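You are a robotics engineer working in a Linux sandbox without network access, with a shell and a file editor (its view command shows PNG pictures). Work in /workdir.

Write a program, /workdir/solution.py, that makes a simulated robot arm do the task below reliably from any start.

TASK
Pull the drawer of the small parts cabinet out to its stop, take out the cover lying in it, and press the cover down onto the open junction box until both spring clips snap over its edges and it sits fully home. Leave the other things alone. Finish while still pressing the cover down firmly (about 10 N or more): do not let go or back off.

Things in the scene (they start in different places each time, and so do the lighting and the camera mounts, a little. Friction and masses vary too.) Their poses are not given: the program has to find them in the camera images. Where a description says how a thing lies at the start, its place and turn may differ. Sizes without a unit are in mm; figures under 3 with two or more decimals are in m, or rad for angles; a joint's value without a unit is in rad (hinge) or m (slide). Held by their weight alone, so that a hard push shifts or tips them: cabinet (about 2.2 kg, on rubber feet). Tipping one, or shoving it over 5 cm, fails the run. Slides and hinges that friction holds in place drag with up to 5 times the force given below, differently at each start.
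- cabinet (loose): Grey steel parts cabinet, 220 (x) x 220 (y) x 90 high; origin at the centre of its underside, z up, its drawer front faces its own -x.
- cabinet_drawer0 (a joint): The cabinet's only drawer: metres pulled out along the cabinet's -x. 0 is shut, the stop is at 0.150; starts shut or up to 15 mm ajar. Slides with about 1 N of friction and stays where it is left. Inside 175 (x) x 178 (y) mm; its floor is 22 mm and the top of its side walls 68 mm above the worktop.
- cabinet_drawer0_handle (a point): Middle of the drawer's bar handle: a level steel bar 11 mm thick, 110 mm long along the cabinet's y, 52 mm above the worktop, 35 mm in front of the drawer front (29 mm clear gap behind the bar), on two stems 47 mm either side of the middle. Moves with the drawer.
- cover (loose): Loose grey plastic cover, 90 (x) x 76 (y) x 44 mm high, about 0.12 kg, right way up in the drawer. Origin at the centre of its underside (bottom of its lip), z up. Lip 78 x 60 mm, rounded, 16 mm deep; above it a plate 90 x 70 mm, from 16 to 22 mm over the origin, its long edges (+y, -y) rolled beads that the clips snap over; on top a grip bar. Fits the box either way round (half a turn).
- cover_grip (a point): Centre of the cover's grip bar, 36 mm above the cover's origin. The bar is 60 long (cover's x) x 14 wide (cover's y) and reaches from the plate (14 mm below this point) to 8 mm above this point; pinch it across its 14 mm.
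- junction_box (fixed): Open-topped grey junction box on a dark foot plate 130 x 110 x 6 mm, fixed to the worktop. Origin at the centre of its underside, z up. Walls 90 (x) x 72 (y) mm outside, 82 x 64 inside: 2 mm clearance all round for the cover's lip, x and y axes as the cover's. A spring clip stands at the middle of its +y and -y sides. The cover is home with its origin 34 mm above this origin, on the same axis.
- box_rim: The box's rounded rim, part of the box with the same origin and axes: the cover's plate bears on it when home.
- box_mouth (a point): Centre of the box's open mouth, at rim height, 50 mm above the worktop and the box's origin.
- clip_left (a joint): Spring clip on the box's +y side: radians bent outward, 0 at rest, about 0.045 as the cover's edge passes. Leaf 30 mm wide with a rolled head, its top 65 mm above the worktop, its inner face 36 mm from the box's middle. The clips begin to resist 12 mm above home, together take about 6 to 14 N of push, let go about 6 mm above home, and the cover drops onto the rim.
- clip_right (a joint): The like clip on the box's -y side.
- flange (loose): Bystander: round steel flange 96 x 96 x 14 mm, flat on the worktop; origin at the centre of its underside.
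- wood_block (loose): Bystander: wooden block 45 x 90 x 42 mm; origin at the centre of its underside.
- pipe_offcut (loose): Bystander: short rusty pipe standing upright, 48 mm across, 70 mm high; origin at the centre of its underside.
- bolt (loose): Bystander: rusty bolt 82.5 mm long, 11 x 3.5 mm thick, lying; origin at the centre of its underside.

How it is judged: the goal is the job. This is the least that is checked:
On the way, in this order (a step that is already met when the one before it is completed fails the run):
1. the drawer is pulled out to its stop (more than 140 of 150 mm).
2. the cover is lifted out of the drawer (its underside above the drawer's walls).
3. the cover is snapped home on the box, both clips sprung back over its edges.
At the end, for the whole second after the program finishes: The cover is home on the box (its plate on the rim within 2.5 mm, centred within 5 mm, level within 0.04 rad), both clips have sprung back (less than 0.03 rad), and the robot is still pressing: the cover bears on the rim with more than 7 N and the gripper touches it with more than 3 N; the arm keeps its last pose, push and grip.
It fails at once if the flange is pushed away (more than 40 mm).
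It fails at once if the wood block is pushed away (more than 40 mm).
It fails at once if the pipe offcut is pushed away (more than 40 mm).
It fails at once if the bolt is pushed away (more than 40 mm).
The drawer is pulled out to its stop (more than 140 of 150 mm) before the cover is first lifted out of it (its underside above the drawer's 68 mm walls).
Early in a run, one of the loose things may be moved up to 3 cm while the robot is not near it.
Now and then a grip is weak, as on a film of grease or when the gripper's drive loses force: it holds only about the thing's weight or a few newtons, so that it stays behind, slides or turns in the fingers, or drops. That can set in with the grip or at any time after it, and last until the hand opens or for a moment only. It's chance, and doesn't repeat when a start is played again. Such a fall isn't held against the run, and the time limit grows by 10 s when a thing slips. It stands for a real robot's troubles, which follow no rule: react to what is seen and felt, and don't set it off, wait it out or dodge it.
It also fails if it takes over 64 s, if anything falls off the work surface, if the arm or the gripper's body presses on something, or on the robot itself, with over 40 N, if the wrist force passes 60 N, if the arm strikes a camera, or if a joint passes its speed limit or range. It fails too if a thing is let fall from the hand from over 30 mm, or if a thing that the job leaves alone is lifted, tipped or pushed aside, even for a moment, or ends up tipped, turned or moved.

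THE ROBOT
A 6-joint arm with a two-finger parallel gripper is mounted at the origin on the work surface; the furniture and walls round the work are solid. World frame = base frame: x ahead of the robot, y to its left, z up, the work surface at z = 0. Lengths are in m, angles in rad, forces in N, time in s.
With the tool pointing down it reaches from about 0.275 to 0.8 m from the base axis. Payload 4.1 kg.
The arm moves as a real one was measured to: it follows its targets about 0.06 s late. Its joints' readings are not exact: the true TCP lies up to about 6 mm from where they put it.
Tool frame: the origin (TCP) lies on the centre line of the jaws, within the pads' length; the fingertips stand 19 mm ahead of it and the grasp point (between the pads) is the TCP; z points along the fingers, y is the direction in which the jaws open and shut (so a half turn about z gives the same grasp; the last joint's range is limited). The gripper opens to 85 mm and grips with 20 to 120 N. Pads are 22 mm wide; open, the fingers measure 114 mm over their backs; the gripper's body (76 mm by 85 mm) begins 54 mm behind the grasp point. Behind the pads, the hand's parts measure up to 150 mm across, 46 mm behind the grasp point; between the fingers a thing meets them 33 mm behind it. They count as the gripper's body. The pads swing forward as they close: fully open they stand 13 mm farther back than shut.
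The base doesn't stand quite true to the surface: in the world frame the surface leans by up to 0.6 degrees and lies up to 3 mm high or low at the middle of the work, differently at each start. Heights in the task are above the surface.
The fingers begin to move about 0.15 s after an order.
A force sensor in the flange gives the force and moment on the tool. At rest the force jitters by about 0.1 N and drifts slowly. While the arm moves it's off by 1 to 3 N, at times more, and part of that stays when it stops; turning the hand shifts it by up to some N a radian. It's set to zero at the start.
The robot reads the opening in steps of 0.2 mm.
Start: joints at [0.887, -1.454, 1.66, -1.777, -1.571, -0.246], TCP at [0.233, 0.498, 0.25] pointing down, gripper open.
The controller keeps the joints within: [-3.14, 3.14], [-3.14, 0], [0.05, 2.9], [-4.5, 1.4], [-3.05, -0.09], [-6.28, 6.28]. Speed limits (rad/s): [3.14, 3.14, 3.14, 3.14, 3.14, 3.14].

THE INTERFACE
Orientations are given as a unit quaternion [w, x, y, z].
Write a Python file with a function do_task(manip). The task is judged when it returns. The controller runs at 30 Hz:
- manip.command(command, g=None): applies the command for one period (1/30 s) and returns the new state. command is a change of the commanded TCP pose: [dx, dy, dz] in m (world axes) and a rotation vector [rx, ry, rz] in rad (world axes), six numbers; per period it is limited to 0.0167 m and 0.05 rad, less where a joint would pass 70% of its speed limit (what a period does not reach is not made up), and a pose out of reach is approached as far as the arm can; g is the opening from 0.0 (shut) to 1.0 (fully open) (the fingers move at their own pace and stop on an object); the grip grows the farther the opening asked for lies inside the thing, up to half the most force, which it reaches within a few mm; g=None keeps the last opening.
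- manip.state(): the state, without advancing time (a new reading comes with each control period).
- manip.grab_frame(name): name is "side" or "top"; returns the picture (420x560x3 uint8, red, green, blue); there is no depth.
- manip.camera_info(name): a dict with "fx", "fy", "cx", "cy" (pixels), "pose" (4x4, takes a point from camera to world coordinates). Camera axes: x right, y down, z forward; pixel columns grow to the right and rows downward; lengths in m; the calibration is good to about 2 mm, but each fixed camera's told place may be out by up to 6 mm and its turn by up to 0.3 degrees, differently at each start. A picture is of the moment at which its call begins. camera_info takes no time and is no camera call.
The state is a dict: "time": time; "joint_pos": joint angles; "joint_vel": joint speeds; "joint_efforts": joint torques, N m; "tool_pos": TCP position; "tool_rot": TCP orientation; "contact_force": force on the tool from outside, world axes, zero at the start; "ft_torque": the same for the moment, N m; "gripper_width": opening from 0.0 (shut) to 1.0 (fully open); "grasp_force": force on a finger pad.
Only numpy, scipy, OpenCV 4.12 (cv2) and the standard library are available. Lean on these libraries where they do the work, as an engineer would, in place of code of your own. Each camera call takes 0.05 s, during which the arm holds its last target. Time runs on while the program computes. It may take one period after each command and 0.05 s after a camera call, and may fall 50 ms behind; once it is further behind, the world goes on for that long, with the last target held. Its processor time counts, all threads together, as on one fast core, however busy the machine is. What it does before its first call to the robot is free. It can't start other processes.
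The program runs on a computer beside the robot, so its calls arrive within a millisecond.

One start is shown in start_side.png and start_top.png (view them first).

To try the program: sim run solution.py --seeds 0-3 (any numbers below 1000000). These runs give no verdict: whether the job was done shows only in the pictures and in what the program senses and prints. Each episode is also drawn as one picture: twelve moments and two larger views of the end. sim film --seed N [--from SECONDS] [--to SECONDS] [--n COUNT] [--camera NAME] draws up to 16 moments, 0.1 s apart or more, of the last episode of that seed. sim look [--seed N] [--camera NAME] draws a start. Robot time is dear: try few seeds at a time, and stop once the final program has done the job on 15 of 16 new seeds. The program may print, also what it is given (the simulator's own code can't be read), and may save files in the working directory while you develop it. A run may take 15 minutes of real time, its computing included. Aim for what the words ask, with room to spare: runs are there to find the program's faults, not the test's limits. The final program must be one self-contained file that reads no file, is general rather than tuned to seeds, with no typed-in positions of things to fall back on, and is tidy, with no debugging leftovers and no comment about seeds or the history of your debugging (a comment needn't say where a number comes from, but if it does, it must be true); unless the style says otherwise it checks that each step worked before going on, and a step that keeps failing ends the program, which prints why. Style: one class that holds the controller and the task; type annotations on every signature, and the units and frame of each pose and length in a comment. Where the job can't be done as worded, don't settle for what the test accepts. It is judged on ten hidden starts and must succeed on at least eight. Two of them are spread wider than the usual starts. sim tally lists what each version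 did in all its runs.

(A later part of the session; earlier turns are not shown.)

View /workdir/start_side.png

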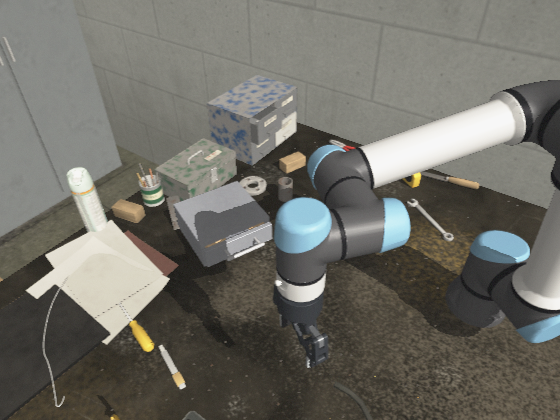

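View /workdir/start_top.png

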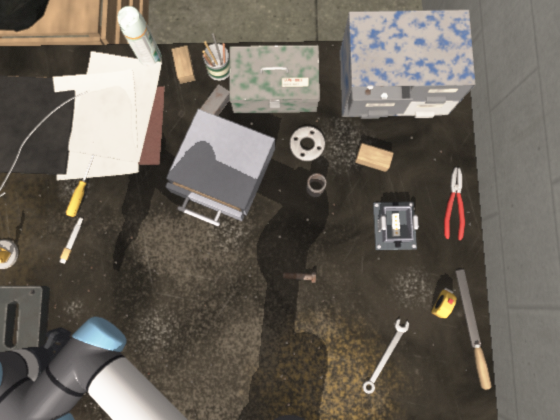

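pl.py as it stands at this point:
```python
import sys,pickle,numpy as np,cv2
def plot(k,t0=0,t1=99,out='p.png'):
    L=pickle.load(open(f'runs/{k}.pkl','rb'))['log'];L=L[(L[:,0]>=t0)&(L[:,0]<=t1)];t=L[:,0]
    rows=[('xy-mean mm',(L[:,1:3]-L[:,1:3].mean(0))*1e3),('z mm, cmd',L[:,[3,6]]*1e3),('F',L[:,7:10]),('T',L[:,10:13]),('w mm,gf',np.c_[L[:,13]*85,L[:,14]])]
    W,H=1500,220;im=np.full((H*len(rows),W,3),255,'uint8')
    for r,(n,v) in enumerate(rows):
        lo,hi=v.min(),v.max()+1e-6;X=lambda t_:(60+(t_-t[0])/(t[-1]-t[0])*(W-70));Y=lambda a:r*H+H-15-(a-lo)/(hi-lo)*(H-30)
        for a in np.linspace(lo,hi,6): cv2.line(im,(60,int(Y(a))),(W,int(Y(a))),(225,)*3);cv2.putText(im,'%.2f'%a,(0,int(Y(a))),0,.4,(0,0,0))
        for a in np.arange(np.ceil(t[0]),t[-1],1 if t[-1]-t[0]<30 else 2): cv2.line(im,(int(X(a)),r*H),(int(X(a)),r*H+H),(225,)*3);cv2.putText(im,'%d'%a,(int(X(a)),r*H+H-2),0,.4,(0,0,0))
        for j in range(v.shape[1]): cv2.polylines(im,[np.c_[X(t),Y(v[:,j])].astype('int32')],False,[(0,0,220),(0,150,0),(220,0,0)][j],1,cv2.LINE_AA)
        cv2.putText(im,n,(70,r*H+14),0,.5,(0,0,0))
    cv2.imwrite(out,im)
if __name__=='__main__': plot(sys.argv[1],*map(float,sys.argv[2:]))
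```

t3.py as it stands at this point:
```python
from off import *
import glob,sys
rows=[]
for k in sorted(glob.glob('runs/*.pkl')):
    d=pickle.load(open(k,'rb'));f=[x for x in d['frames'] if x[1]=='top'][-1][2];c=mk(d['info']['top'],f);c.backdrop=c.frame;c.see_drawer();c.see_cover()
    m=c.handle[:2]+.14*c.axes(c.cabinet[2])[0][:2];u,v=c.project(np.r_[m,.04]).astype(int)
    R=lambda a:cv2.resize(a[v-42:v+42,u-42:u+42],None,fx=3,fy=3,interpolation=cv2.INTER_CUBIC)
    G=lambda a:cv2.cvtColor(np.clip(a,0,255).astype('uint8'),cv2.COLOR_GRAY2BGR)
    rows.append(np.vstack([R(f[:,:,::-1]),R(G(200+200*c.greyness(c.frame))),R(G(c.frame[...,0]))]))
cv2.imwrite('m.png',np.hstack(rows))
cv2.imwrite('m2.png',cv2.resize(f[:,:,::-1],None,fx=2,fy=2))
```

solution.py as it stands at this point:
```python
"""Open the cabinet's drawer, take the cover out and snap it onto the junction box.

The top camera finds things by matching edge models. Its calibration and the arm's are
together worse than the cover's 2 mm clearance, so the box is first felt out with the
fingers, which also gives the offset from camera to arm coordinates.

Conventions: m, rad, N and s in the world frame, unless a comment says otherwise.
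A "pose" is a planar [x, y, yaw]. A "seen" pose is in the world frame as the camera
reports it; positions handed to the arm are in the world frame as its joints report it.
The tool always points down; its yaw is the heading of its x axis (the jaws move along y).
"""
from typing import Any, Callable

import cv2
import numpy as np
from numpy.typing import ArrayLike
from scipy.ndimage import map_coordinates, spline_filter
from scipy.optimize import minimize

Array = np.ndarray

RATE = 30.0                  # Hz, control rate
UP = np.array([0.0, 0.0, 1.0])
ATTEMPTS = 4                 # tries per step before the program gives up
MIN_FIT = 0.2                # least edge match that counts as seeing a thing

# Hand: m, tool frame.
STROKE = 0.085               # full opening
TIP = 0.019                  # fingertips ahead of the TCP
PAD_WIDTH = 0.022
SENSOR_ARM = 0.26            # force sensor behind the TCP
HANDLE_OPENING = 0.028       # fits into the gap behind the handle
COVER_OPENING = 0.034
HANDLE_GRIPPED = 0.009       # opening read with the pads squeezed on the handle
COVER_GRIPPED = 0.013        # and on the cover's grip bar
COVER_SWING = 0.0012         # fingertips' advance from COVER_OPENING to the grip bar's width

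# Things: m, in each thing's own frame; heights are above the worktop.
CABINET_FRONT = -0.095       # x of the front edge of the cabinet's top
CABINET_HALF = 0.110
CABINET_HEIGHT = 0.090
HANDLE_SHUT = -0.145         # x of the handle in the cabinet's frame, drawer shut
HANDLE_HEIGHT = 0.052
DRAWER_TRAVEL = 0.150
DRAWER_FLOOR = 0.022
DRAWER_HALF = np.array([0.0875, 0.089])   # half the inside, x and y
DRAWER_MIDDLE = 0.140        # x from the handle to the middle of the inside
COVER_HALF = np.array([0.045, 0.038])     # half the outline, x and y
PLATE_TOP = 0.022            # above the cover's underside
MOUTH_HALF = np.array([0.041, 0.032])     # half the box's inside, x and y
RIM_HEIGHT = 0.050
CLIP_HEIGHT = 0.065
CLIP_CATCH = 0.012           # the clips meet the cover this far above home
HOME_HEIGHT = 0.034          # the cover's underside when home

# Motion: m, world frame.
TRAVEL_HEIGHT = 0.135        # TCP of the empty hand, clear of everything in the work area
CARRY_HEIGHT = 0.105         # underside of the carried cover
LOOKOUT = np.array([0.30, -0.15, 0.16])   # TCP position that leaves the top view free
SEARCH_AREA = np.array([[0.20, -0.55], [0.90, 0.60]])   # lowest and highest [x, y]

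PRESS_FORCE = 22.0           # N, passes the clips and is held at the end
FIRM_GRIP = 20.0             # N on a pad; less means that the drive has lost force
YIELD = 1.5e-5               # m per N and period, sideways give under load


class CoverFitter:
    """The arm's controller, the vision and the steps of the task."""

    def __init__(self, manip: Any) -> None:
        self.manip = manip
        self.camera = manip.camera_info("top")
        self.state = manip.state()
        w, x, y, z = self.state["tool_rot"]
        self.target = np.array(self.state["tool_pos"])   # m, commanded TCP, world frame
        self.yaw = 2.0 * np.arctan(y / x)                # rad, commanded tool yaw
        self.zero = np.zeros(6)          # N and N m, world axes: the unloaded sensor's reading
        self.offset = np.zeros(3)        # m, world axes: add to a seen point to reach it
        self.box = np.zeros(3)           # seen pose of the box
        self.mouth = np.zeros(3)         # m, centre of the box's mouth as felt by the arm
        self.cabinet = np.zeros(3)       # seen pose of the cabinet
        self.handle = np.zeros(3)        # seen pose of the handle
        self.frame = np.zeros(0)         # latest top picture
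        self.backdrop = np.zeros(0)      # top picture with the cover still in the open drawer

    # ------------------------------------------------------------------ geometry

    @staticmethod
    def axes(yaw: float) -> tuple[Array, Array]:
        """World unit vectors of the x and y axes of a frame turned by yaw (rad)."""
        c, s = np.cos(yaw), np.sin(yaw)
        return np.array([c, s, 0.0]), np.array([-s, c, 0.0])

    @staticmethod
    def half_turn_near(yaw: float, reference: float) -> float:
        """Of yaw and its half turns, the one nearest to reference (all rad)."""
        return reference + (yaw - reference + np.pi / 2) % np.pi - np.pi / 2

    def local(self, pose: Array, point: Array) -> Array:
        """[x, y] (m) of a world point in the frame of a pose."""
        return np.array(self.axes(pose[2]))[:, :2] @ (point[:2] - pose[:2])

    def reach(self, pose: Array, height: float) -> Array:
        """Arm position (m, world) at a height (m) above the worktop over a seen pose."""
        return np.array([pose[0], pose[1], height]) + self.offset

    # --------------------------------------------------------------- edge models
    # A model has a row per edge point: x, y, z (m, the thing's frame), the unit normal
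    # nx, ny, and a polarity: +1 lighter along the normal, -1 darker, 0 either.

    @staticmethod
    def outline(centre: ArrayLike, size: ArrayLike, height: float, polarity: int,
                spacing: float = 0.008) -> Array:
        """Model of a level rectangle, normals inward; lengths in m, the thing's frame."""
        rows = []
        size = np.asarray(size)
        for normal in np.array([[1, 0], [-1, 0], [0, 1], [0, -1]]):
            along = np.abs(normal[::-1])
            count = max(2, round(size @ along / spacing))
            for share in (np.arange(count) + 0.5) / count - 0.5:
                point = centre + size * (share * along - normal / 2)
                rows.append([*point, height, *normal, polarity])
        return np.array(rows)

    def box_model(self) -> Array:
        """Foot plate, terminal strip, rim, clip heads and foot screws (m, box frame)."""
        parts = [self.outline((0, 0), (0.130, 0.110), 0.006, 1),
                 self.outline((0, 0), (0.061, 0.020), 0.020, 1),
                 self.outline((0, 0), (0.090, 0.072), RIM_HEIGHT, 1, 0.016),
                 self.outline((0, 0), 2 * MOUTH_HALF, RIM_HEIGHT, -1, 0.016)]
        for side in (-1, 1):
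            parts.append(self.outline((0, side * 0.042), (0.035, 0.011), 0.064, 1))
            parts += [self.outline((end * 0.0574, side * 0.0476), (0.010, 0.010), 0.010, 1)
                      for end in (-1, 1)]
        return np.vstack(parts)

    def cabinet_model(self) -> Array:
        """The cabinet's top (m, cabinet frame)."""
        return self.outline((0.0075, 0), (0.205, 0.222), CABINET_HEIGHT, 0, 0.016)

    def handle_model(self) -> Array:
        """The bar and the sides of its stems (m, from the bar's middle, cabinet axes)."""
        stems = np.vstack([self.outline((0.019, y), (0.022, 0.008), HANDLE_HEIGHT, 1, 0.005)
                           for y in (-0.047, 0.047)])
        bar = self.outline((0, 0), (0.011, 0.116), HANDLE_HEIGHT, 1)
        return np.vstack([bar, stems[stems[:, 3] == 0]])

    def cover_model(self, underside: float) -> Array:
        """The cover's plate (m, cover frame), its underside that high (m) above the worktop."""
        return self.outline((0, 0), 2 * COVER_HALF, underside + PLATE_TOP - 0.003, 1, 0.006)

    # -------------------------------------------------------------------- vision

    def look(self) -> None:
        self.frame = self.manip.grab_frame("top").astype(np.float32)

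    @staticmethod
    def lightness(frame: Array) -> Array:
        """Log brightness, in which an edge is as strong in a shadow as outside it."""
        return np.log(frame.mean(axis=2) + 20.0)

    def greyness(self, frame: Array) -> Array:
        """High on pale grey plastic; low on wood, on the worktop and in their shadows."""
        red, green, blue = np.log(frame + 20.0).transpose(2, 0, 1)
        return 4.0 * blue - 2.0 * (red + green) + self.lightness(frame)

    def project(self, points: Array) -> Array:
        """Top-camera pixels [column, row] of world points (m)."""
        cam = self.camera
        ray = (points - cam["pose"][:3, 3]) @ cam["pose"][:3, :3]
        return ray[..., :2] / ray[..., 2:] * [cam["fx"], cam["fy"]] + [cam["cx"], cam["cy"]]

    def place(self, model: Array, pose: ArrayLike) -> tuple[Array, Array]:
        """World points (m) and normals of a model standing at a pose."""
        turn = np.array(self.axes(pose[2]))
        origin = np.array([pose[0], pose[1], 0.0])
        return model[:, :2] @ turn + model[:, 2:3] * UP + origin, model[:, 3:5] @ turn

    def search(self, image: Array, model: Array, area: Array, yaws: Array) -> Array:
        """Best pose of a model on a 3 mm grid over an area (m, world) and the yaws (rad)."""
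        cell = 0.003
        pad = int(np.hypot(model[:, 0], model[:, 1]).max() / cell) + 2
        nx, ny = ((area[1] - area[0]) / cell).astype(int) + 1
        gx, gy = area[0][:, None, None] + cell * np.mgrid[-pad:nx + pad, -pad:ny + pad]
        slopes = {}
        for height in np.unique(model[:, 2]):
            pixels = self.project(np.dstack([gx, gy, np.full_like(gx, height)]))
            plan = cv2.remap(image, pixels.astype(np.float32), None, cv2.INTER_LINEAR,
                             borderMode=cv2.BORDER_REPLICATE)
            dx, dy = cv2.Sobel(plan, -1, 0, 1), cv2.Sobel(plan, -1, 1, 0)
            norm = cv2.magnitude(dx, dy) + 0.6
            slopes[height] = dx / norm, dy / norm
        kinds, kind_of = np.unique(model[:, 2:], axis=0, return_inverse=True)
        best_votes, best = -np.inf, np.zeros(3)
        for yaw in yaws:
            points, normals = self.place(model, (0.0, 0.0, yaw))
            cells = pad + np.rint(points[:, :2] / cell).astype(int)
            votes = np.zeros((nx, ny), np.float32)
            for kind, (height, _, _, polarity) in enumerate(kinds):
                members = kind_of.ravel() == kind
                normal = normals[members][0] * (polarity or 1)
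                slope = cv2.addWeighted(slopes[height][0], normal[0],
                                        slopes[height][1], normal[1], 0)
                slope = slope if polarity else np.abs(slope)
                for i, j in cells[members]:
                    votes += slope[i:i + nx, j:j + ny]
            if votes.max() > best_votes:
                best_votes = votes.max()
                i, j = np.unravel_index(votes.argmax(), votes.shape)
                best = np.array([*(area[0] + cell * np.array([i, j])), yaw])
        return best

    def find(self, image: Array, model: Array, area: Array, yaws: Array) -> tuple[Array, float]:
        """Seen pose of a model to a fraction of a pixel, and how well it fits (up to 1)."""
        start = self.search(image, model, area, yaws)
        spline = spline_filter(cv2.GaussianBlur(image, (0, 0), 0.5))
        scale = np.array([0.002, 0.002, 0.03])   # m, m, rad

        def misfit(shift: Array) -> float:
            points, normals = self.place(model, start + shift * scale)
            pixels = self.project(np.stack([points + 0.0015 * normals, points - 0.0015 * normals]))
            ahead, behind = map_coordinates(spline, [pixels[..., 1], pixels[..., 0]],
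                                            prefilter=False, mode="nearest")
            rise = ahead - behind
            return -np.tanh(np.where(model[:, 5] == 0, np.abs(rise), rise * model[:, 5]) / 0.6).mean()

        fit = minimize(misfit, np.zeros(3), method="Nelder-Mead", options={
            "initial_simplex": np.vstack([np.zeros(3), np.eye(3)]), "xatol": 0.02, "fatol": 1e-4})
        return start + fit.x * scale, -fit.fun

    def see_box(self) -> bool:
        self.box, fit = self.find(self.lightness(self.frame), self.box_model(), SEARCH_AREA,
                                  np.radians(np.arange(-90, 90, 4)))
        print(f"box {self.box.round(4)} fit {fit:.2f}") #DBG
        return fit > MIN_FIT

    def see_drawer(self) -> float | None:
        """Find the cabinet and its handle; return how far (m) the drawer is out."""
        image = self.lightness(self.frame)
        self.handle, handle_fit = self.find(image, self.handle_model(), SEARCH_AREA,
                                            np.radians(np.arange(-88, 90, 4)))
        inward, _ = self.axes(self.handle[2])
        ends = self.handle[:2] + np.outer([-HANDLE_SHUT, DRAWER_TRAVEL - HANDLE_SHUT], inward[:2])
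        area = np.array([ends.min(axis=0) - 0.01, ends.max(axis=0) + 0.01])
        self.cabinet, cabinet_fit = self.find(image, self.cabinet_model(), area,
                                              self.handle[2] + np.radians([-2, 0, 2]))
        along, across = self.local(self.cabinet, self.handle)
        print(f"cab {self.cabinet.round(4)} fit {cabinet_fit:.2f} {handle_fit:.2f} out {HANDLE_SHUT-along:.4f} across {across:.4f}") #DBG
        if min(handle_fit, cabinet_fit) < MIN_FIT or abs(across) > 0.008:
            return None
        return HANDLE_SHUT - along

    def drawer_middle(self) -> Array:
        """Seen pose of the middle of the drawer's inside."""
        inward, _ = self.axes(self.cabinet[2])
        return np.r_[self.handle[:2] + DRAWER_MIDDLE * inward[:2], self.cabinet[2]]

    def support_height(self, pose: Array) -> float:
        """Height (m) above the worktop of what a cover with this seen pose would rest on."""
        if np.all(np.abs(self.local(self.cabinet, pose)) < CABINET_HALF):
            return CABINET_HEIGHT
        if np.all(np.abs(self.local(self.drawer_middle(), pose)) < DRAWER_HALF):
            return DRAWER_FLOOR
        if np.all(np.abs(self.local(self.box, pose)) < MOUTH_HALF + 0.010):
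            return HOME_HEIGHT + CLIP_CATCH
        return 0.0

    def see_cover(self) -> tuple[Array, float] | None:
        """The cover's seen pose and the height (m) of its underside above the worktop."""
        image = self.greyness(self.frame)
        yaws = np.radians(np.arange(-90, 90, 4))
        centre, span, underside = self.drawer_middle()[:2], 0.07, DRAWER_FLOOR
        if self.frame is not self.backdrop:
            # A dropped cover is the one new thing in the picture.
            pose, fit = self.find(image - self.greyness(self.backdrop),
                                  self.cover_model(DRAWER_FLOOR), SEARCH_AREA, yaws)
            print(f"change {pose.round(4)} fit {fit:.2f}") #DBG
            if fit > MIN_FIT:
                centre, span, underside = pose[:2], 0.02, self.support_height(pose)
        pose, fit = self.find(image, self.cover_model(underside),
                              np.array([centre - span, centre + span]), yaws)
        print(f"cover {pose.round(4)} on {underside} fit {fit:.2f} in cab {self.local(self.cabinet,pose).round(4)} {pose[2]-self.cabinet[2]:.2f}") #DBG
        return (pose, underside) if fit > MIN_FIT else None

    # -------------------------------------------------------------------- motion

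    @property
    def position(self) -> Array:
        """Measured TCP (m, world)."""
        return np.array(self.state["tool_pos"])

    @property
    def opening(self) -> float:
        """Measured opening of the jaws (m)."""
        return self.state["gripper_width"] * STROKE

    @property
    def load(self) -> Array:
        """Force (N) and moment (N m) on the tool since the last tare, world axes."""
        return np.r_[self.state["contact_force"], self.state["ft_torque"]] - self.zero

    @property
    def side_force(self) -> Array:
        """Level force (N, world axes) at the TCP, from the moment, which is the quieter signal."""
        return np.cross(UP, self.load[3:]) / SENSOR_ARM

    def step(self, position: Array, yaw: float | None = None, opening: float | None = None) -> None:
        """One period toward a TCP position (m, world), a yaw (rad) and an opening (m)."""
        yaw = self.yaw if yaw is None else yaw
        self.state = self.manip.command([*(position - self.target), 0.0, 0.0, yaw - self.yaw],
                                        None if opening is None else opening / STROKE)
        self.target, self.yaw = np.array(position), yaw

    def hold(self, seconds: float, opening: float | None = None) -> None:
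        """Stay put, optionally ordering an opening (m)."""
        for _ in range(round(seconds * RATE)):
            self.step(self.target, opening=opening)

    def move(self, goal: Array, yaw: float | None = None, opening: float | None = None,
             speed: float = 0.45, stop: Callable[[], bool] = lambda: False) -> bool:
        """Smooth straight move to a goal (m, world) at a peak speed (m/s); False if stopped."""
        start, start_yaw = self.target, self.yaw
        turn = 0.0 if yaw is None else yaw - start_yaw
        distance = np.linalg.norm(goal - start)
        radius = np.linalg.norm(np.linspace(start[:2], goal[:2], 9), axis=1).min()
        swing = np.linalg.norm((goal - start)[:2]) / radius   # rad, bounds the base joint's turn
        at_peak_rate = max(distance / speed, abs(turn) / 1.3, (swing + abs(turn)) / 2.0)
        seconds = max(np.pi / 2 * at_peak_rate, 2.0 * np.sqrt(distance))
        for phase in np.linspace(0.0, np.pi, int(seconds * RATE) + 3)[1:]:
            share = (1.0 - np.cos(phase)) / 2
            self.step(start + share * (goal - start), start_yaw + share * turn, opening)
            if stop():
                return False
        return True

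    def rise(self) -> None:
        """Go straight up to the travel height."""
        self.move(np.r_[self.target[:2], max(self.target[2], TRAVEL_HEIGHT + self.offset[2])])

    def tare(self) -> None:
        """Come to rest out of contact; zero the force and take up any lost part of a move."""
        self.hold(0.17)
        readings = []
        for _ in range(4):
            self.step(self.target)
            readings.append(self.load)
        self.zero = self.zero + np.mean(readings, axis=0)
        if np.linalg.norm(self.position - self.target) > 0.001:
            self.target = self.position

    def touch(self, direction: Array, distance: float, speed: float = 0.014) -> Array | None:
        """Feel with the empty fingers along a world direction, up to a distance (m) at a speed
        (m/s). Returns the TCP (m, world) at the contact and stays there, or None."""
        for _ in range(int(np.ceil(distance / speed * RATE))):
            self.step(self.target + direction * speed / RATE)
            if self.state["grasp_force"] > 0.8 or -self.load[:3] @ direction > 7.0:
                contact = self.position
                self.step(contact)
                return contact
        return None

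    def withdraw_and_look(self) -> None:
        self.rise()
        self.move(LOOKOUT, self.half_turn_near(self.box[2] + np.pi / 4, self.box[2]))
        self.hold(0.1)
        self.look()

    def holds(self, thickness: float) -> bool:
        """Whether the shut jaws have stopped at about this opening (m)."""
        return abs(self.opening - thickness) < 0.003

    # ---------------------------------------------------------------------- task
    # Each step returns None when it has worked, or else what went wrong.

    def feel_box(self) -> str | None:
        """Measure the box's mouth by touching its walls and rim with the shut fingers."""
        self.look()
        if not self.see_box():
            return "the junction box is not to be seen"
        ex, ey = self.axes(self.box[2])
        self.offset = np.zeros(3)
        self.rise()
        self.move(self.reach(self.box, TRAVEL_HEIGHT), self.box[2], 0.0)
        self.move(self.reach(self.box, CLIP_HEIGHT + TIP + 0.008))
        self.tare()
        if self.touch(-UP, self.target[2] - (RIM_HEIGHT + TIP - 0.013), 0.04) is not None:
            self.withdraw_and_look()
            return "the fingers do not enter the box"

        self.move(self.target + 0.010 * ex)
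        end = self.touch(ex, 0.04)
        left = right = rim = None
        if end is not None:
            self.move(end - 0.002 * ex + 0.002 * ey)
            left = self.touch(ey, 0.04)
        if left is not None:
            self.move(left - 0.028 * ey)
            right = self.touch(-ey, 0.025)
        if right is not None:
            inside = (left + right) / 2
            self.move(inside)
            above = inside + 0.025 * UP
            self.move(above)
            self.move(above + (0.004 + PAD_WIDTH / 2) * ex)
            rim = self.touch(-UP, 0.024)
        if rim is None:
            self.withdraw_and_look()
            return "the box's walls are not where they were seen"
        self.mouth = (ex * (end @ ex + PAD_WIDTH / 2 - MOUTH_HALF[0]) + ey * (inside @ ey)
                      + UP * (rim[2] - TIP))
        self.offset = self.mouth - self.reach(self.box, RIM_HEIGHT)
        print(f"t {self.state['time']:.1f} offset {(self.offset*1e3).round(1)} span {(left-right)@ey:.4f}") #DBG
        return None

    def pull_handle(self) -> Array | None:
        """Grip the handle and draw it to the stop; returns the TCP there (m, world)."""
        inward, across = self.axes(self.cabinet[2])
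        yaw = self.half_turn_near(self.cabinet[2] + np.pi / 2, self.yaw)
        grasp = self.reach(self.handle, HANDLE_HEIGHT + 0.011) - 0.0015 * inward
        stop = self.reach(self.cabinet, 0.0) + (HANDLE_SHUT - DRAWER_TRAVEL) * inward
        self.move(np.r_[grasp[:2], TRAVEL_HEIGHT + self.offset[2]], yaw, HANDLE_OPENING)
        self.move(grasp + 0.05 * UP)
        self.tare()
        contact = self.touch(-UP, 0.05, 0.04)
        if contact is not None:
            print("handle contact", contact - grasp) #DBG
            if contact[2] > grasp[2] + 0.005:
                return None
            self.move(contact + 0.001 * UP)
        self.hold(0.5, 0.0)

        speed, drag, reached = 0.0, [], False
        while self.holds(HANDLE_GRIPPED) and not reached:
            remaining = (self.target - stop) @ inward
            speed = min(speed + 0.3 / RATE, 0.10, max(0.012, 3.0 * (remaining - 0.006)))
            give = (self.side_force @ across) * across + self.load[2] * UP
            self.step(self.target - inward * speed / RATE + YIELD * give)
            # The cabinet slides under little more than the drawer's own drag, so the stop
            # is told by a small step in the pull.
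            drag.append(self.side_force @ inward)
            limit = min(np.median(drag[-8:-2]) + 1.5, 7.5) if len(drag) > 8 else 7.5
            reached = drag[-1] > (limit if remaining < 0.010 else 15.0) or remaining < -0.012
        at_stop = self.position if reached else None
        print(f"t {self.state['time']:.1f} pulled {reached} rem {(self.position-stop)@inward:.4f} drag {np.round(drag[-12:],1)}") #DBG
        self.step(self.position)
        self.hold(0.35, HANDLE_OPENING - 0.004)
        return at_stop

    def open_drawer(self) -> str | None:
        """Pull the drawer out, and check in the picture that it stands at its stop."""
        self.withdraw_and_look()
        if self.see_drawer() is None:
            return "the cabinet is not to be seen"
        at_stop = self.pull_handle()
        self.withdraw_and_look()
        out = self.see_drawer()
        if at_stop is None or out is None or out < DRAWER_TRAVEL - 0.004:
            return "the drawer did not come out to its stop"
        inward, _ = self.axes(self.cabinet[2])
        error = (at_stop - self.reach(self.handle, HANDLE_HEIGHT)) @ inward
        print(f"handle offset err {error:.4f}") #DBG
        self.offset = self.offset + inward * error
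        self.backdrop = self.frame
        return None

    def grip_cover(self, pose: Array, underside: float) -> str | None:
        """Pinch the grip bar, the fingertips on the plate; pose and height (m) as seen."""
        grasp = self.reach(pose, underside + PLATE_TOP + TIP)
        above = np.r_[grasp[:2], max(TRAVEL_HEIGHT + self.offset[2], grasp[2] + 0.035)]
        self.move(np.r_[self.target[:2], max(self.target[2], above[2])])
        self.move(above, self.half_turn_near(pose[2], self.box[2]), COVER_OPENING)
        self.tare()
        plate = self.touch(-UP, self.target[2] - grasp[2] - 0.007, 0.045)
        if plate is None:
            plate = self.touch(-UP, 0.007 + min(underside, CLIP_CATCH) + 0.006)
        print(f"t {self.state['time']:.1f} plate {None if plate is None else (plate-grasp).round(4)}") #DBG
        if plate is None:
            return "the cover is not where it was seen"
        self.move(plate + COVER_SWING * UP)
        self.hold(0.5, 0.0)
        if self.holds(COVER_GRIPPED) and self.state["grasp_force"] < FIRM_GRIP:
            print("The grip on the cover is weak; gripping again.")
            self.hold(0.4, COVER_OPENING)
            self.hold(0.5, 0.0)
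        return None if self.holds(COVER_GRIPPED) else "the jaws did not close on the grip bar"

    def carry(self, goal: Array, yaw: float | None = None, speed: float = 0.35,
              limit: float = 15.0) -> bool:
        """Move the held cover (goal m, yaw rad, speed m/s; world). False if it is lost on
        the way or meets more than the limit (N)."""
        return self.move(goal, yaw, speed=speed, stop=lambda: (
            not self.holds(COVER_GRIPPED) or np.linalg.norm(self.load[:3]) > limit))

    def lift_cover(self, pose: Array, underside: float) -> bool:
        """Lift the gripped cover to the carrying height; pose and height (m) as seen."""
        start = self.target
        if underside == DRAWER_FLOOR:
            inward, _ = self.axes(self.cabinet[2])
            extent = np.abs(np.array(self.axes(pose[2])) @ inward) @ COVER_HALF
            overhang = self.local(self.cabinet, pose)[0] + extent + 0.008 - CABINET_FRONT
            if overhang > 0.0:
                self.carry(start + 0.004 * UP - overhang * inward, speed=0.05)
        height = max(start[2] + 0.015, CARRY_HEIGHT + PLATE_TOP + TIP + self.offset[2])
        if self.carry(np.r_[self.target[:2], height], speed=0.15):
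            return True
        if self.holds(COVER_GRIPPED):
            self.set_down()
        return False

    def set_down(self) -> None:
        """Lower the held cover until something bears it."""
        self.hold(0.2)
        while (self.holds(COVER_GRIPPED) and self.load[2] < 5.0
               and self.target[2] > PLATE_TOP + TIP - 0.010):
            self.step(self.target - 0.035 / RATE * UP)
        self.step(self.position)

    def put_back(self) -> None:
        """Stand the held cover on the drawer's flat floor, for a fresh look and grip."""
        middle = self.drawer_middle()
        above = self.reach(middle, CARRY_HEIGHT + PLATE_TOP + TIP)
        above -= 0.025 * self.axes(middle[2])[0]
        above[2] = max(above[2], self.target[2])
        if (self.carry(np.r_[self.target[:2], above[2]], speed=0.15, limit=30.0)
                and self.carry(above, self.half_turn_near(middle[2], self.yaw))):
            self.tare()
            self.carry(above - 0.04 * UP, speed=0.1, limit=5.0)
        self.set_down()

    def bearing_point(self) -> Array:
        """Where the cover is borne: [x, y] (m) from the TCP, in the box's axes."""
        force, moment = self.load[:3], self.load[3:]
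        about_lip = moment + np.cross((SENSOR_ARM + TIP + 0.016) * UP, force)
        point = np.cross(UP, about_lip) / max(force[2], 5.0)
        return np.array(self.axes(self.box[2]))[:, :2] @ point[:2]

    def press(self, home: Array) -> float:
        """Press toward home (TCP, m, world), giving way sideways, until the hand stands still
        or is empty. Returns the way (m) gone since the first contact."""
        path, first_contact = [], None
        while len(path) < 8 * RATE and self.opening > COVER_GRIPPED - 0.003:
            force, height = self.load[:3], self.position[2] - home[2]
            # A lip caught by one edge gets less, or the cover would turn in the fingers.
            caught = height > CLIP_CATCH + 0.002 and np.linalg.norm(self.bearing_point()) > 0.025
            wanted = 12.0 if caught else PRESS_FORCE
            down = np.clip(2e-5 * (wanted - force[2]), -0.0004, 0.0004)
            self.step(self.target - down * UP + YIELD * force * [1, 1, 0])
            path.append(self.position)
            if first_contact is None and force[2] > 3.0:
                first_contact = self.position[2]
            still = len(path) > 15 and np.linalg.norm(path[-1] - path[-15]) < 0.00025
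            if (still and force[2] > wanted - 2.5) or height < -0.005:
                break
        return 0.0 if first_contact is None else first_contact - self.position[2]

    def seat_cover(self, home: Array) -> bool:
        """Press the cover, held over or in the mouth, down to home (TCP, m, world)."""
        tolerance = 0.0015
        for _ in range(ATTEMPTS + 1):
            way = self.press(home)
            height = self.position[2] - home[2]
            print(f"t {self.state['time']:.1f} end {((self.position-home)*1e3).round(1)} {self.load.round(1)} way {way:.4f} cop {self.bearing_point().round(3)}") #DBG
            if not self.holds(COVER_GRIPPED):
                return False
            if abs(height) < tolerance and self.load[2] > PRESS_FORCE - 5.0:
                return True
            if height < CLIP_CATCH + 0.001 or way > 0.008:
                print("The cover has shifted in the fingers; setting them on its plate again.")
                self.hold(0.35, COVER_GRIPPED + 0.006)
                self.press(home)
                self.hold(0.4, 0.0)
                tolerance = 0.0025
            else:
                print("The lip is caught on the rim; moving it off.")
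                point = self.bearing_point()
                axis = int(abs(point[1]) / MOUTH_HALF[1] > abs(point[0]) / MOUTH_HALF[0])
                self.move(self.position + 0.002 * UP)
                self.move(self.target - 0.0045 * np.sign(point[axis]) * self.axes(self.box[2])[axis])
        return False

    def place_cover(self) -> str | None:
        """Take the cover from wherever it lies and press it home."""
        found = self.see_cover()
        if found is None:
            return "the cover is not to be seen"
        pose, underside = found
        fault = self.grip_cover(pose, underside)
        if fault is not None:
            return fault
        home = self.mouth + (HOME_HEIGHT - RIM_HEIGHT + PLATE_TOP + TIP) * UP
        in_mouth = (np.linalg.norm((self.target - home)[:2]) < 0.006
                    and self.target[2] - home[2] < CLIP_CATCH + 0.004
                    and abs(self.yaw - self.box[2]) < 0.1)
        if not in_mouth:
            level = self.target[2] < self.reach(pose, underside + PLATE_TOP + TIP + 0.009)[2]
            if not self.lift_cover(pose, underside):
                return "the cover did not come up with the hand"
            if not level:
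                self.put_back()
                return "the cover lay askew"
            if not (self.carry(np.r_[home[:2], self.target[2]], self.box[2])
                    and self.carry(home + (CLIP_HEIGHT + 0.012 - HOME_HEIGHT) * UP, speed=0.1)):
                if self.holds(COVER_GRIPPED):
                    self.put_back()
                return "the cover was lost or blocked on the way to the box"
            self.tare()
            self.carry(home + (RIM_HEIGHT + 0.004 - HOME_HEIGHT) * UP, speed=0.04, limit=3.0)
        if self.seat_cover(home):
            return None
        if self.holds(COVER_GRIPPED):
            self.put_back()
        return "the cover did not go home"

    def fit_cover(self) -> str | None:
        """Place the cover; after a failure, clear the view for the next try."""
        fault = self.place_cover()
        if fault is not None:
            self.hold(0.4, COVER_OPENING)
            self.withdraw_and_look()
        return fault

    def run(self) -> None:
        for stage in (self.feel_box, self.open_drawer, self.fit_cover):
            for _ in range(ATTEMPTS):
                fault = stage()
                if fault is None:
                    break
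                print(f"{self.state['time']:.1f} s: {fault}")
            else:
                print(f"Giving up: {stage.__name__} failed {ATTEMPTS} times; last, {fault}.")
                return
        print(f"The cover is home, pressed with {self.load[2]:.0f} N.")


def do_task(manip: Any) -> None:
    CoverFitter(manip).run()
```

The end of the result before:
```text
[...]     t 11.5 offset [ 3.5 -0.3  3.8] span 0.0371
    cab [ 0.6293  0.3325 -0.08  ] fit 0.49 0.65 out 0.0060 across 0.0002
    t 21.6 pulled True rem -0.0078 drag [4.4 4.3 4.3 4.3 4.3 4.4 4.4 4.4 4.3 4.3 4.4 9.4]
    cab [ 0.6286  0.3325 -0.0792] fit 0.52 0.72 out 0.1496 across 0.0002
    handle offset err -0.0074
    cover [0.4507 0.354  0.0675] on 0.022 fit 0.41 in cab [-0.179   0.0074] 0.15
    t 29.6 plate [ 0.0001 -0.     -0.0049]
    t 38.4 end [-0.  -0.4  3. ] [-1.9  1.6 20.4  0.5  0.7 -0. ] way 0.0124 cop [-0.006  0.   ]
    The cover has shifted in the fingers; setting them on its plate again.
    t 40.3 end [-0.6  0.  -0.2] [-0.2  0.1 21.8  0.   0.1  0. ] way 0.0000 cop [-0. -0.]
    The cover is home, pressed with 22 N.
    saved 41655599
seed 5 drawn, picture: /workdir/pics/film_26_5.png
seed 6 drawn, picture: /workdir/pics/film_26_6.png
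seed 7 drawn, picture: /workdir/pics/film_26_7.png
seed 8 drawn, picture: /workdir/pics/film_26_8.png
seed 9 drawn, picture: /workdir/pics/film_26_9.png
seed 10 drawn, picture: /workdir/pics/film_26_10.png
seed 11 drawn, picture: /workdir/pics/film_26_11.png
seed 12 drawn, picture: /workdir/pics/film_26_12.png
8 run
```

```bash
cd /workdir; python3 -c "
from pl import *
plot('63135578',28,41,'p.png');plot('41655599',28,42,'p2.png')"
```

View /workdir/p.png

View /workdir/p2.png

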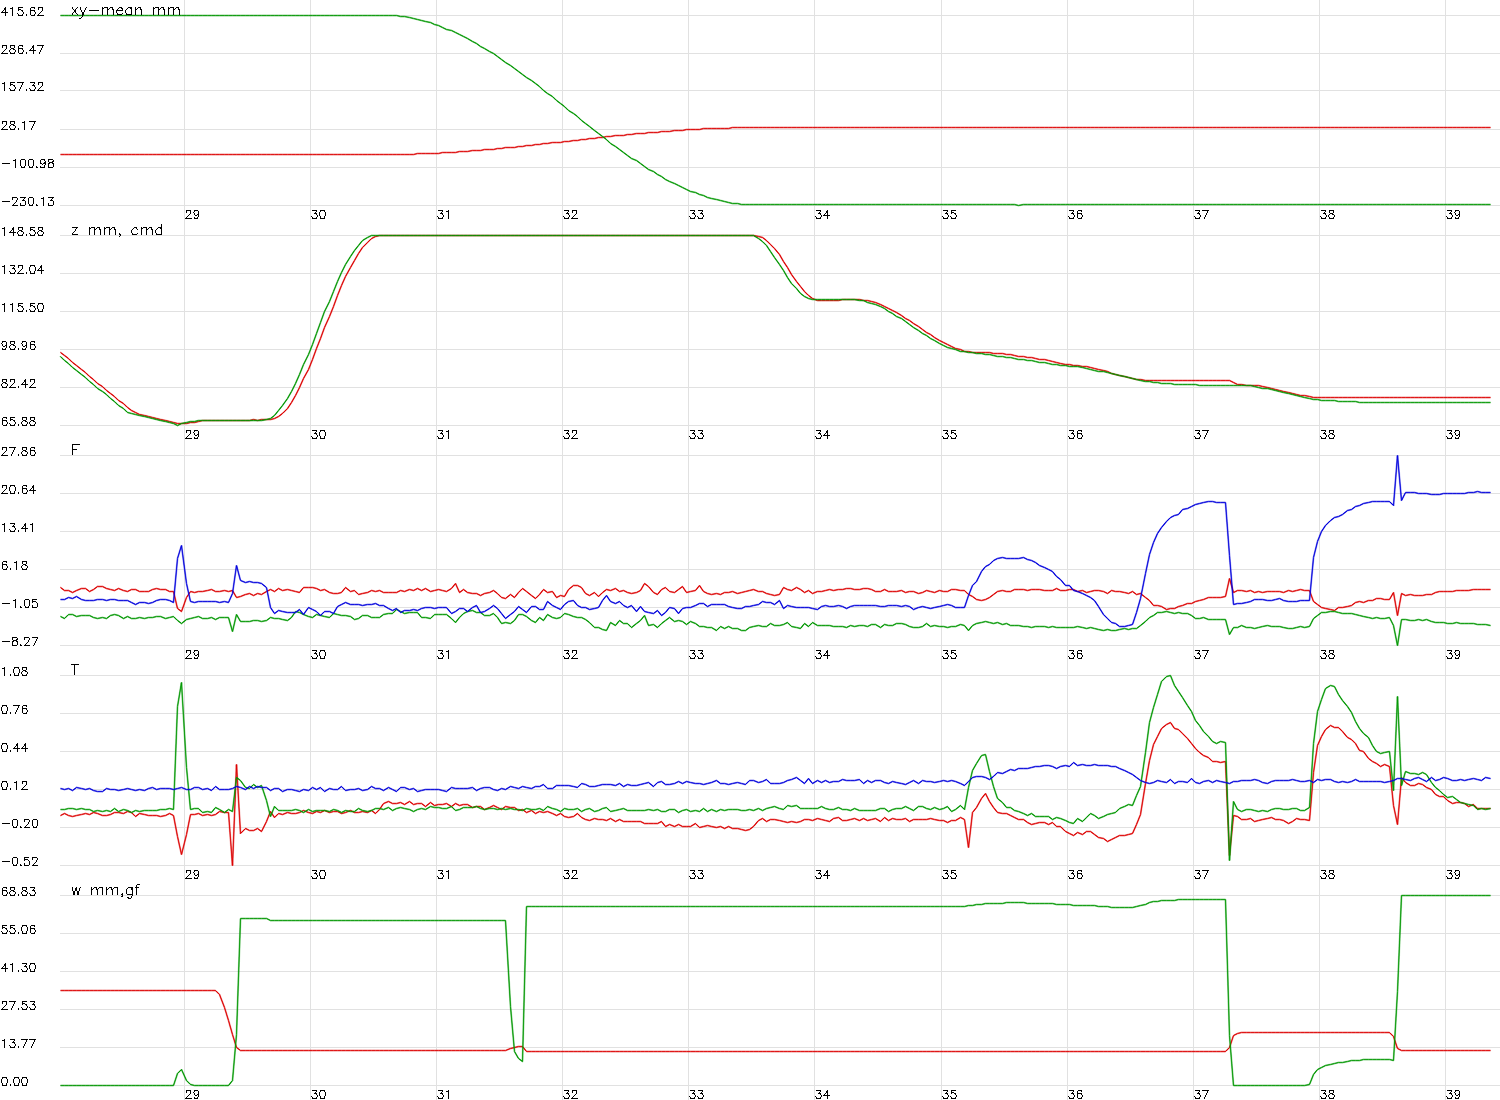

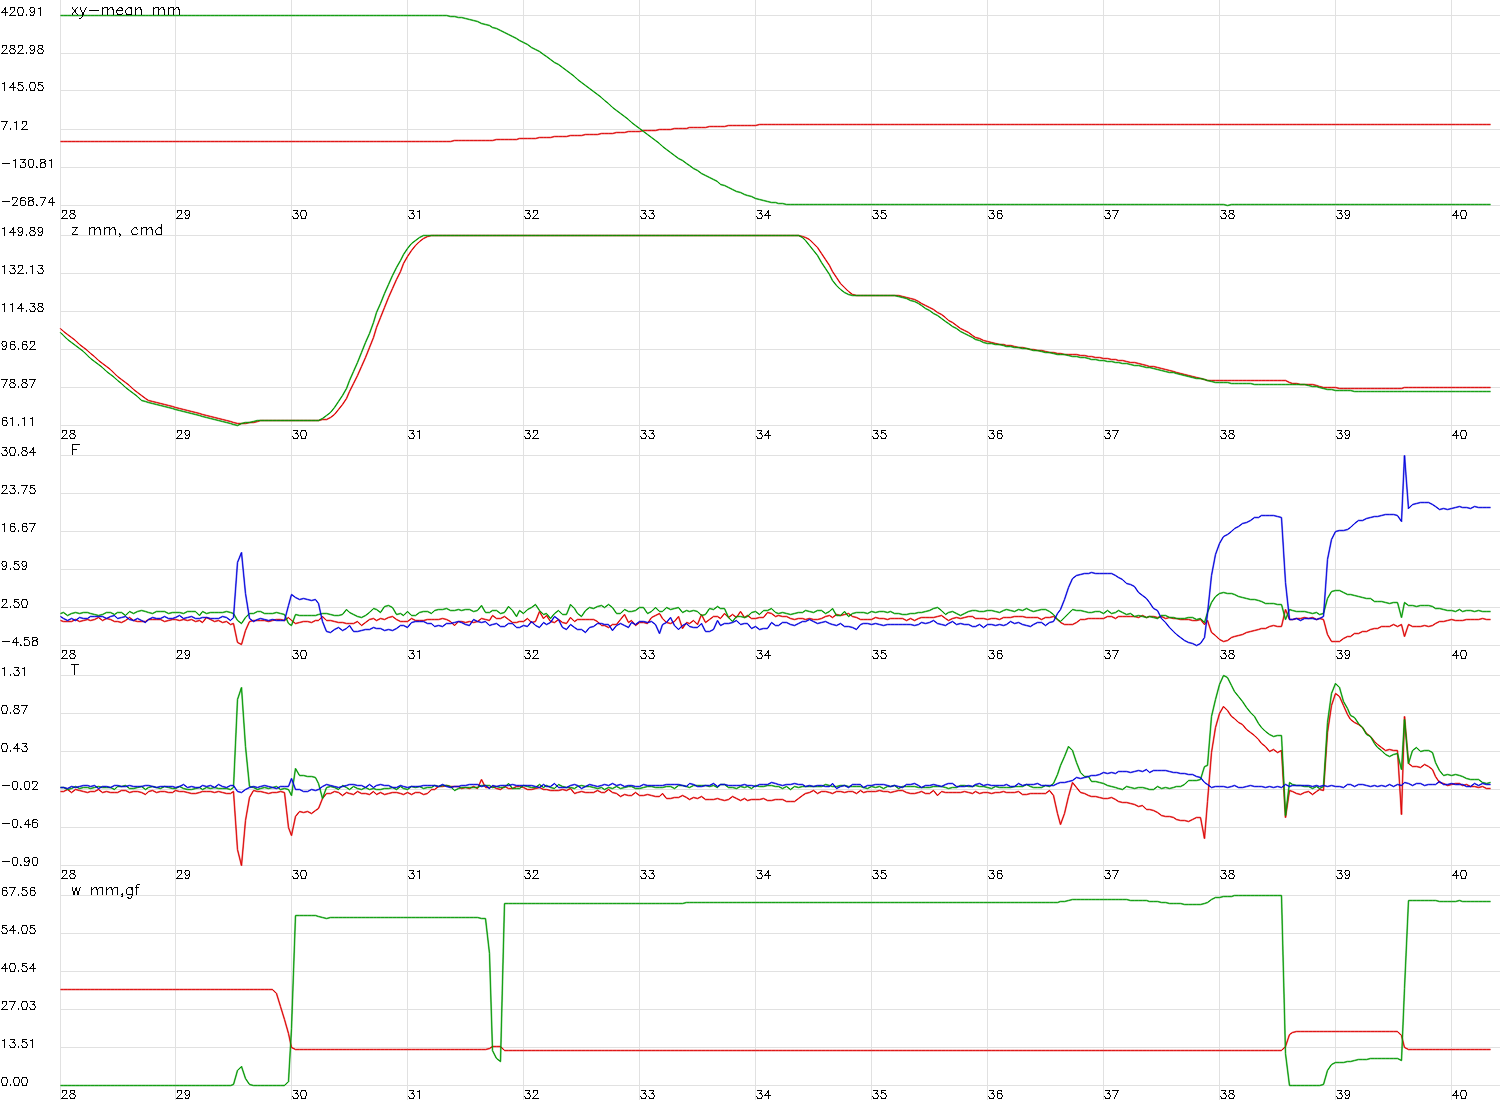

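```bash
cd /workdir; python3 - <<'E'
s=open('solution.py').read()
def rep(a,b):
    global s
    assert s.count(a)==1,a
    s=s.replace(a,b)
def between(a,b,new):
    global s
    i=s.index(a);j=s.index(b,i);s=s[:i]+new+s[j:]
between('    def greyness','    def project','''    @staticmethod
    def greyness(frame: Array) -> Array:
        """Blue against yellow: high on grey plastic; low on wood and worktop, shaded or not."""
        red, green, blue = np.log(frame + 20.0).transpose(2, 0, 1)
        return 4.0 * blue - 2.0 * (red + green)

''')
rep('''    def find(self, image: Array, model: Array, area: Array, yaws: Array) -> tuple[Array, float]:
        """Seen pose of a model to a fraction of a pixel, and how well it fits (up to 1)."""
        start = self.search(image, model, area, yaws)
''','''    def refine(self, image: Array, model: Array, start: Array) -> tuple[Array, float]:
        """Seen pose near start, to a fraction of a pixel, and how well it fits (up to 1)."""
''')
rep('''    def see_box(self)''','''    def find(self, image: Array, model: Array, area: Array, yaws: Array) -> tuple[Array, float]:
        """Seen pose of a model within an area (m, world) and yaws (rad), and its fit."""
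        return self.refine(image, model, self.search(image, model, area, yaws))

    def see_box(self)''')
rep('''        self.box, fit = self.find(self.lightness(self.frame), self.box_model(), SEARCH_AREA,
                                  np.radians(np.arange(-90, 90, 4)))''','''        self.box, fit = self.find(self.lightness(self.frame), self.box_model(), SEARCH_AREA, YAWS)''')
rep('''self.find(image, self.handle_model(), SEARCH_AREA,
                                            np.radians(np.arange(-88, 90, 4)))''','''self.find(image, self.handle_model(), SEARCH_AREA, YAWS)''')
rep("# lowest and highest [x, y]\n","# lowest and highest [x, y]\nYAWS = np.radians(np.arange(-88, 90, 4))                # rad, turns tried in a search\n")
between('    def see_cover','    # -------------------------------------------------------------------- motion','''    def see_dropped_cover(self) -> tuple[Array, float] | None:
        """Seen pose and underside height (m) of a cover that has turned up outside the drawer."""
        light = self.lightness(self.frame)
        change = (light - self.lightness(self.backdrop)
                  + 0.5 * (self.greyness(self.frame) - self.greyness(self.backdrop)))
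        pose, fit = self.find(change, self.cover_model(DRAWER_FLOOR), SEARCH_AREA, YAWS)
        underside = self.support_height(pose)
        print(f"change {pose.round(4)} fit {fit:.2f} on {underside}") #DBG
        if fit < MIN_FIT or underside == DRAWER_FLOOR:
            return None
        pose, fit = self.find(light, self.cover_model(underside), pose[:2] + [[-0.015], [0.015]],
                              pose[2] + np.radians([-4, 0, 4]))
        print(f"dropped {pose.round(4)} fit {fit:.2f}") #DBG
        return (pose, underside) if fit > MIN_FIT else None

    def see_cover_in_drawer(self) -> tuple[Array, float] | None:
        """Seen pose and underside height (m) of a cover lying in the drawer."""
        grey, middle = self.greyness(self.frame), self.drawer_middle()
        model = self.cover_model(DRAWER_FLOOR)
        # Levelling everything up to the floor's own value hides the shaded walls, whose
        # corners can outvote a pale cover on overexposed wood.
        floor, _ = self.place(self.outline((0, 0), (0.11, 0.13), DRAWER_FLOOR, 0), middle)
        columns, rows = self.project(floor).astype(int).T
        raised = 3.0 * np.maximum(grey, np.float32(np.median(grey[rows, columns])))
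        start = self.search(raised, model, middle[:2] + [[-0.075], [0.075]], YAWS)
        pose, fit = self.refine(grey, model, start)
        print(f"cover {pose.round(4)} fit {fit:.2f} in cab {self.local(self.cabinet,pose).round(4)} {pose[2]-self.cabinet[2]:.2f}") #DBG
        return (pose, DRAWER_FLOOR) if fit > MIN_FIT else None

''')
rep('''        found = self.see_cover()
''','''        found = None if self.frame is self.backdrop else self.see_dropped_cover()
        found = found or self.see_cover_in_drawer()
''')
rep('''        self.offset = np.zeros(3)        # m, world axes: add to a seen point to reach it
''','''        self.offset = np.zeros(3)        # m, world axes: from seen to felt, at the box
        self.drawer_shift = np.zeros(3)  # m, world axes: what that offset lacks at the drawer
''')
rep('''        return np.array([pose[0], pose[1], height]) + self.offset
''','''        to_box = np.linalg.norm(pose[:2] - self.box[:2])
        to_drawer = np.linalg.norm(pose[:2] - self.drawer_middle()[:2])
        shift = self.drawer_shift * to_box / (to_box + to_drawer)
        return np.array([pose[0], pose[1], height]) + self.offset + shift
''')
rep('''        self.offset = self.offset + inward * error
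''','''        self.drawer_shift = inward * error
''')
rep('HANDLE_OPENING = 0.028','HANDLE_OPENING = 0.030')
between('    def pull_handle','        speed, drag','''    def grip_handle(self) -> bool:
        """Lower one finger into the gap behind the handle and close on the bar."""
        inward, _ = self.axes(self.cabinet[2])
        yaw = self.half_turn_near(self.cabinet[2] + np.pi / 2, self.yaw)
        # Aimed a little outward, so that closing draws the drawer and doesn't push the cabinet.
        grasp = self.reach(self.handle, HANDLE_HEIGHT + 0.011) - 0.003 * inward
        self.move(np.r_[grasp[:2], TRAVEL_HEIGHT + self.offset[2]], yaw, HANDLE_OPENING)
        self.move(grasp + 0.05 * UP)
        self.tare()
        for shift in (0.0, -0.006, 0.006):
            self.move(np.r_[(grasp + shift * inward)[:2], self.target[2]])
            contact = self.touch(-UP, self.target[2] - grasp[2], 0.04)
            if contact is not None:
                print("handle contact", contact - grasp) #DBG
                self.move(contact + 0.0015 * UP)
            if contact is None or contact[2] < grasp[2] + 0.005:
                self.hold(0.5, 0.0)
                return self.holds(HANDLE_GRIPPED)
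        return False

    def pull_handle(self) -> Array | None:
        """Draw the gripped handle to the stop; returns the TCP there (m, world) unless it slips."""
        inward, across = self.axes(self.cabinet[2])
        stop = self.reach(self.cabinet, 0.0) + (HANDLE_SHUT - DRAWER_TRAVEL) * inward
''')
rep('''        self.step(self.position)
        self.hold(0.35, HANDLE_OPENING - 0.004)
        return at_stop''','''        self.step(self.position)
        return at_stop''')
rep('''        at_stop = self.pull_handle()
''','''        at_stop = self.pull_handle() if self.grip_handle() else None
        self.hold(0.35, HANDLE_OPENING - 0.006)
''')
rep('''        """Pull the drawer out, and check in the picture that it stands at its stop."""
        self.withdraw_and_look()
''','''        """Pull the drawer out, and check in the picture that it stands at its stop."""
        self.withdraw_and_look()
''')
rep('''    def withdraw_and_look(self) -> None:
        self.rise()
''','''    def withdraw_and_look(self) -> None:
        self.rise()
''')
open('solution.py','w').write(s)
E
sed -i 's/c.see_cover()/c.see_cover_in_drawer()/' t3.py off.py; python3 t3.py | grep cover
cat > x2.py <<'E'
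# fault injection for development: the k-th run of the batch gets the k-th fault
import os
_k=len(os.listdir('/workdir/ctr')); open(f'/workdir/ctr/{_k}_{os.getpid()}','w').close()
FAULT=FAULTS[_k%len(FAULTS)]; print('FAULT',FAULT)
_step=CoverFitter.step; _grip=CoverFitter.grip_cover
def grip_cover(self,pose,u):
    if FAULT[0]=='x' and not hasattr(self,'_p0'): pose=pose+np.r_[FAULT[1]*self.axes(pose[2])[0][:2],0]
    r=_grip(self,pose,u)
    if not hasattr(self,'_p0'): self._p0=self.position; self._n=0
    return r
def step(self,position,yaw=None,opening=None):
    if hasattr(self,'_p0') and self._n<9:
        d=np.linalg.norm((self.position-self._p0)[:2]); e=np.linalg.norm((self.position-self.mouth)[:2])
        if self._n or (FAULT[0]=='from' and d>FAULT[1]) or (FAULT[0]=='to' and e<FAULT[1]) or (FAULT[0]=='up' and self.position[2]-self._p0[2]>FAULT[1]):
            self._n+=1; opening=.016 if self._n<9 else 0.
    _step(self,position,yaw,opening)
CoverFitter.step=step; CoverFitter.grip_cover=grip_cover
E
rm -rf ctr; mkdir ctr; (cat solution.py; echo "FAULTS=[('from',.16),('from',.04),('to',.01),('x',.008)]"; cat x2.py rec.py) > dev.py; sim run dev.py --seeds 13-16 | grep -v -E "^    (cab|box|handle off)"
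```

```text
cover [ 0.5108  0.208  -0.4291] fit 0.46 in cab [-0.1807  0.0071] -0.03
cover [0.5736 0.2121 0.0849] fit 0.46 in cab [-0.1736  0.0118] 0.15
cover [ 0.5386  0.2501 -0.1695] fit 0.54 in cab [-0.1693 -0.0028] -0.15
cover [ 0.567   0.2276 -0.2116] fit 0.71 in cab [-0.16    0.0034] 0.02
cover [0.4953 0.3608 0.2901] fit 0.64 in cab [-0.1768  0.0131] 0.02
cover [0.4505 0.3535 0.0751] fit 0.53 in cab [-0.1791  0.0069] 0.15
cover [0.5126 0.1704 0.0702] fit 0.78 in cab [-0.1688 -0.0172] 0.18
cover [ 0.537   0.1849 -0.5244] fit 0.58 in cab [-0.1614  0.0128] -0.19
cover [ 0.576   0.2307 -0.6282] fit 0.61 in cab [-0.1677 -0.0134] -0.09
cover [0.5077 0.3068 0.1042] fit 0.59 in cab [-0.1633  0.0069] 0.07
cover [ 0.5076  0.3196 -0.3568] fit 0.52 in cab [-0.169  -0.0203] 0.12
cover [ 0.4999  0.2179 -0.0218] fit 0.38 in cab [-0.1809 -0.0037] -0.18
cover [0.4306 0.286  0.2011] fit 0.67 in cab [-0.1793 -0.0016] 0.09
seed 13: ran (40.19 s, 0.41 s of it while the program computed)
  peaks (forces smoothed over 0.04 s; joint_speed as a share of its limit): {'wrist_N': 25.53, 'joint_speed': 0.38}
  printed:
    FAULT ('x', 0.008)
    t 11.2 offset [-1.8  2.7  0.1] span 0.0375
    t 21.2 pulled True rem -0.0047 drag [1.3 1.3 1.2 1.3 1.3 1.3 1.2 1.3 1.3 1.2 1.3 3.8]
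    cover [0.5454 0.1721 0.3519] fit 0.58 in cab [-0.1705  0.0044] 0.17
    t 28.0 plate [0.0001 0.0001 0.0007]
    t 33.7 end [ 0.1  0.1 20.1] [-0.6  0.5 11.2  0.4  0.6 -0. ] way 0.0002 cop [-0.045  0.009]
    The lip is caught on the rim; moving it off.
    t 37.1 end [ 6.4 -2.5  2.3] [-0.2  0.2 21.7  0.4  0.8  0.2] way 0.0133 cop [-0.039  0.004]
    The cover has shifted in the fingers; setting them on its plate again.
    t 38.9 end [ 5.9 -2.2  0.2] [-0.2  0.2 21.9  0.1 -0.   0.1] way 0.0000 cop [0.001 0.004]
    The cover is home, pressed with 22 N.
    saved 03368954
seed 14: ran (54.71 s, 0.66 s of it while the program computed)
  peaks (forces smoothed over 0.04 s; joint_speed as a share of its limit): {'wrist_N': 16.07, 'joint_speed': 0.56}
  printed:
    FAULT ('from', 0.04)
    t 10.7 offset [ 2.4 -2.1  1.5] span 0.0371
    t 20.2 pulled True rem -0.0023 drag [2.8 2.8 2.7 2.7 2.8 2.8 2.8 2.8 2.7 2.8 2.7 8.4]
    cover [ 0.5412  0.3254 -0.0783] fit 0.65 in cab [-0.1697  0.01  ] -0.01
    t 27.8 plate [ 0.     -0.     -0.0026]
    32.4 s: the cover was lost or blocked on the way to the box
    change [ 0.5657  0.1099 -0.0305] fit 0.45 on 0.0
    dropped [0.5697 0.1057 0.0462] fit 0.31
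    t 35.9 plate [0.     0.     0.0316]
    39.2 s: the jaws did not close on the grip bar
    change [0.567  0.0896 0.054 ] fit 0.44 on 0.0
    dropped [0.5702 0.0992 0.0461] fit 0.35
    t 43.0 plate [0.0001 0.0001 0.0228]
    46.3 s: the jaws did not close on the grip bar
    change [ 0.5664  0.0642 -0.0246] fit 0.46 on 0.0
    dropped [ 0.5705  0.0697 -0.1171] fit 0.34
    t 50.0 plate [0.0001 0.     0.0273]
    53.4 s: the jaws did not close on the grip bar
    Giving up: fit_cover failed 4 times; last, the jaws did not close on the grip bar.
    saved 21687532
seed 15: ran (41.95 s, 0.48 s of it while the program computed)
  peaks (forces smoothed over 0.04 s; joint_speed as a share of its limit): {'wrist_N': 38.06, 'joint_speed': 0.58}
  printed:
    FAULT ('to', 0.01)
    t 11.5 offset [ 2.1 -1.  -3.7] span 0.0402
    t 20.8 pulled True rem -0.0041 drag [3.3 3.2 3.1 3.2 3.1 3.2 3.3 3.2 3.2 3.3 3.5 8.6]
    cover [ 0.5013  0.3094 -0.4218] fit 0.45 in cab [-0.1791  0.0092] -0.01
    t 28.1 plate [-0.      0.      0.0034]
    33.5 s: the cover was lost or blocked on the way to the box
    change [ 0.444  -0.1754  0.0461] fit 0.35 on 0.046
    dropped [ 0.4456 -0.1735  0.0434] fit 0.37
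    t 36.5 plate [-0.     -0.     -0.0003]
    t 38.8 end [-0.8  0.3  1.8] [-1.4  1.4 21.1  1.2  0.4  0.1] way 0.0108 cop [0.003 0.036]
    The cover has shifted in the fingers; setting them on its plate again.
    t 40.6 end [-1.1  0.5  0.3] [-0.   0.1 22.2  0.4 -0.1  0. ] way -0.0000 cop [0.004 0.016]
    The cover is home, pressed with 22 N.
    saved 97530779
seed 16: ran (46.48 s, 0.48 s of it while the program computed)
  peaks (forces smoothed over 0.04 s; joint_speed as a share of its limit): {'wrist_N': 19.05, 'joint_speed': 0.51}
  printed:
    FAULT ('from', 0.16)
    t 11.4 offset [3.1 9.8 4.3] span 0.0371
    t 21.6 pulled True rem -0.0031 drag [5.1 5.1 5.1 5.1 5.1 5.  5.1 5.1 5.1 5.1 5.1 8.2]
    cover [0.4739 0.3052 0.2563] fit 0.49 in cab [-0.1805  0.015 ] -0.18
    t 29.4 plate [ 0.0001 -0.     -0.0025]
    33.9 s: the cover was lost or blocked on the way to the box
    change [0.5932 0.0361 0.0708] fit 0.79 on 0.0
    dropped [0.5972 0.0359 0.0691] fit 0.68
    t 38.4 plate [-0.      0.     -0.0017]
    t 45.2 end [ 0.2 -0.3  0.2] [-1.9  0.8 20.3  0.1  0.6 -0. ] way 0.0122 cop [-0.001 -0.006]
    The cover is home, pressed with 20 N.
    saved 82417499
seed 13 drawn, picture: /workdir/pics/film_30_13.png
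seed 14 drawn, picture: /workdir/pics/film_30_14.png
seed 15 drawn, picture: /workdir/pics/film_30_15.png
seed 16 drawn, picture: /workdir/pics/film_30_16.png
4 run
```

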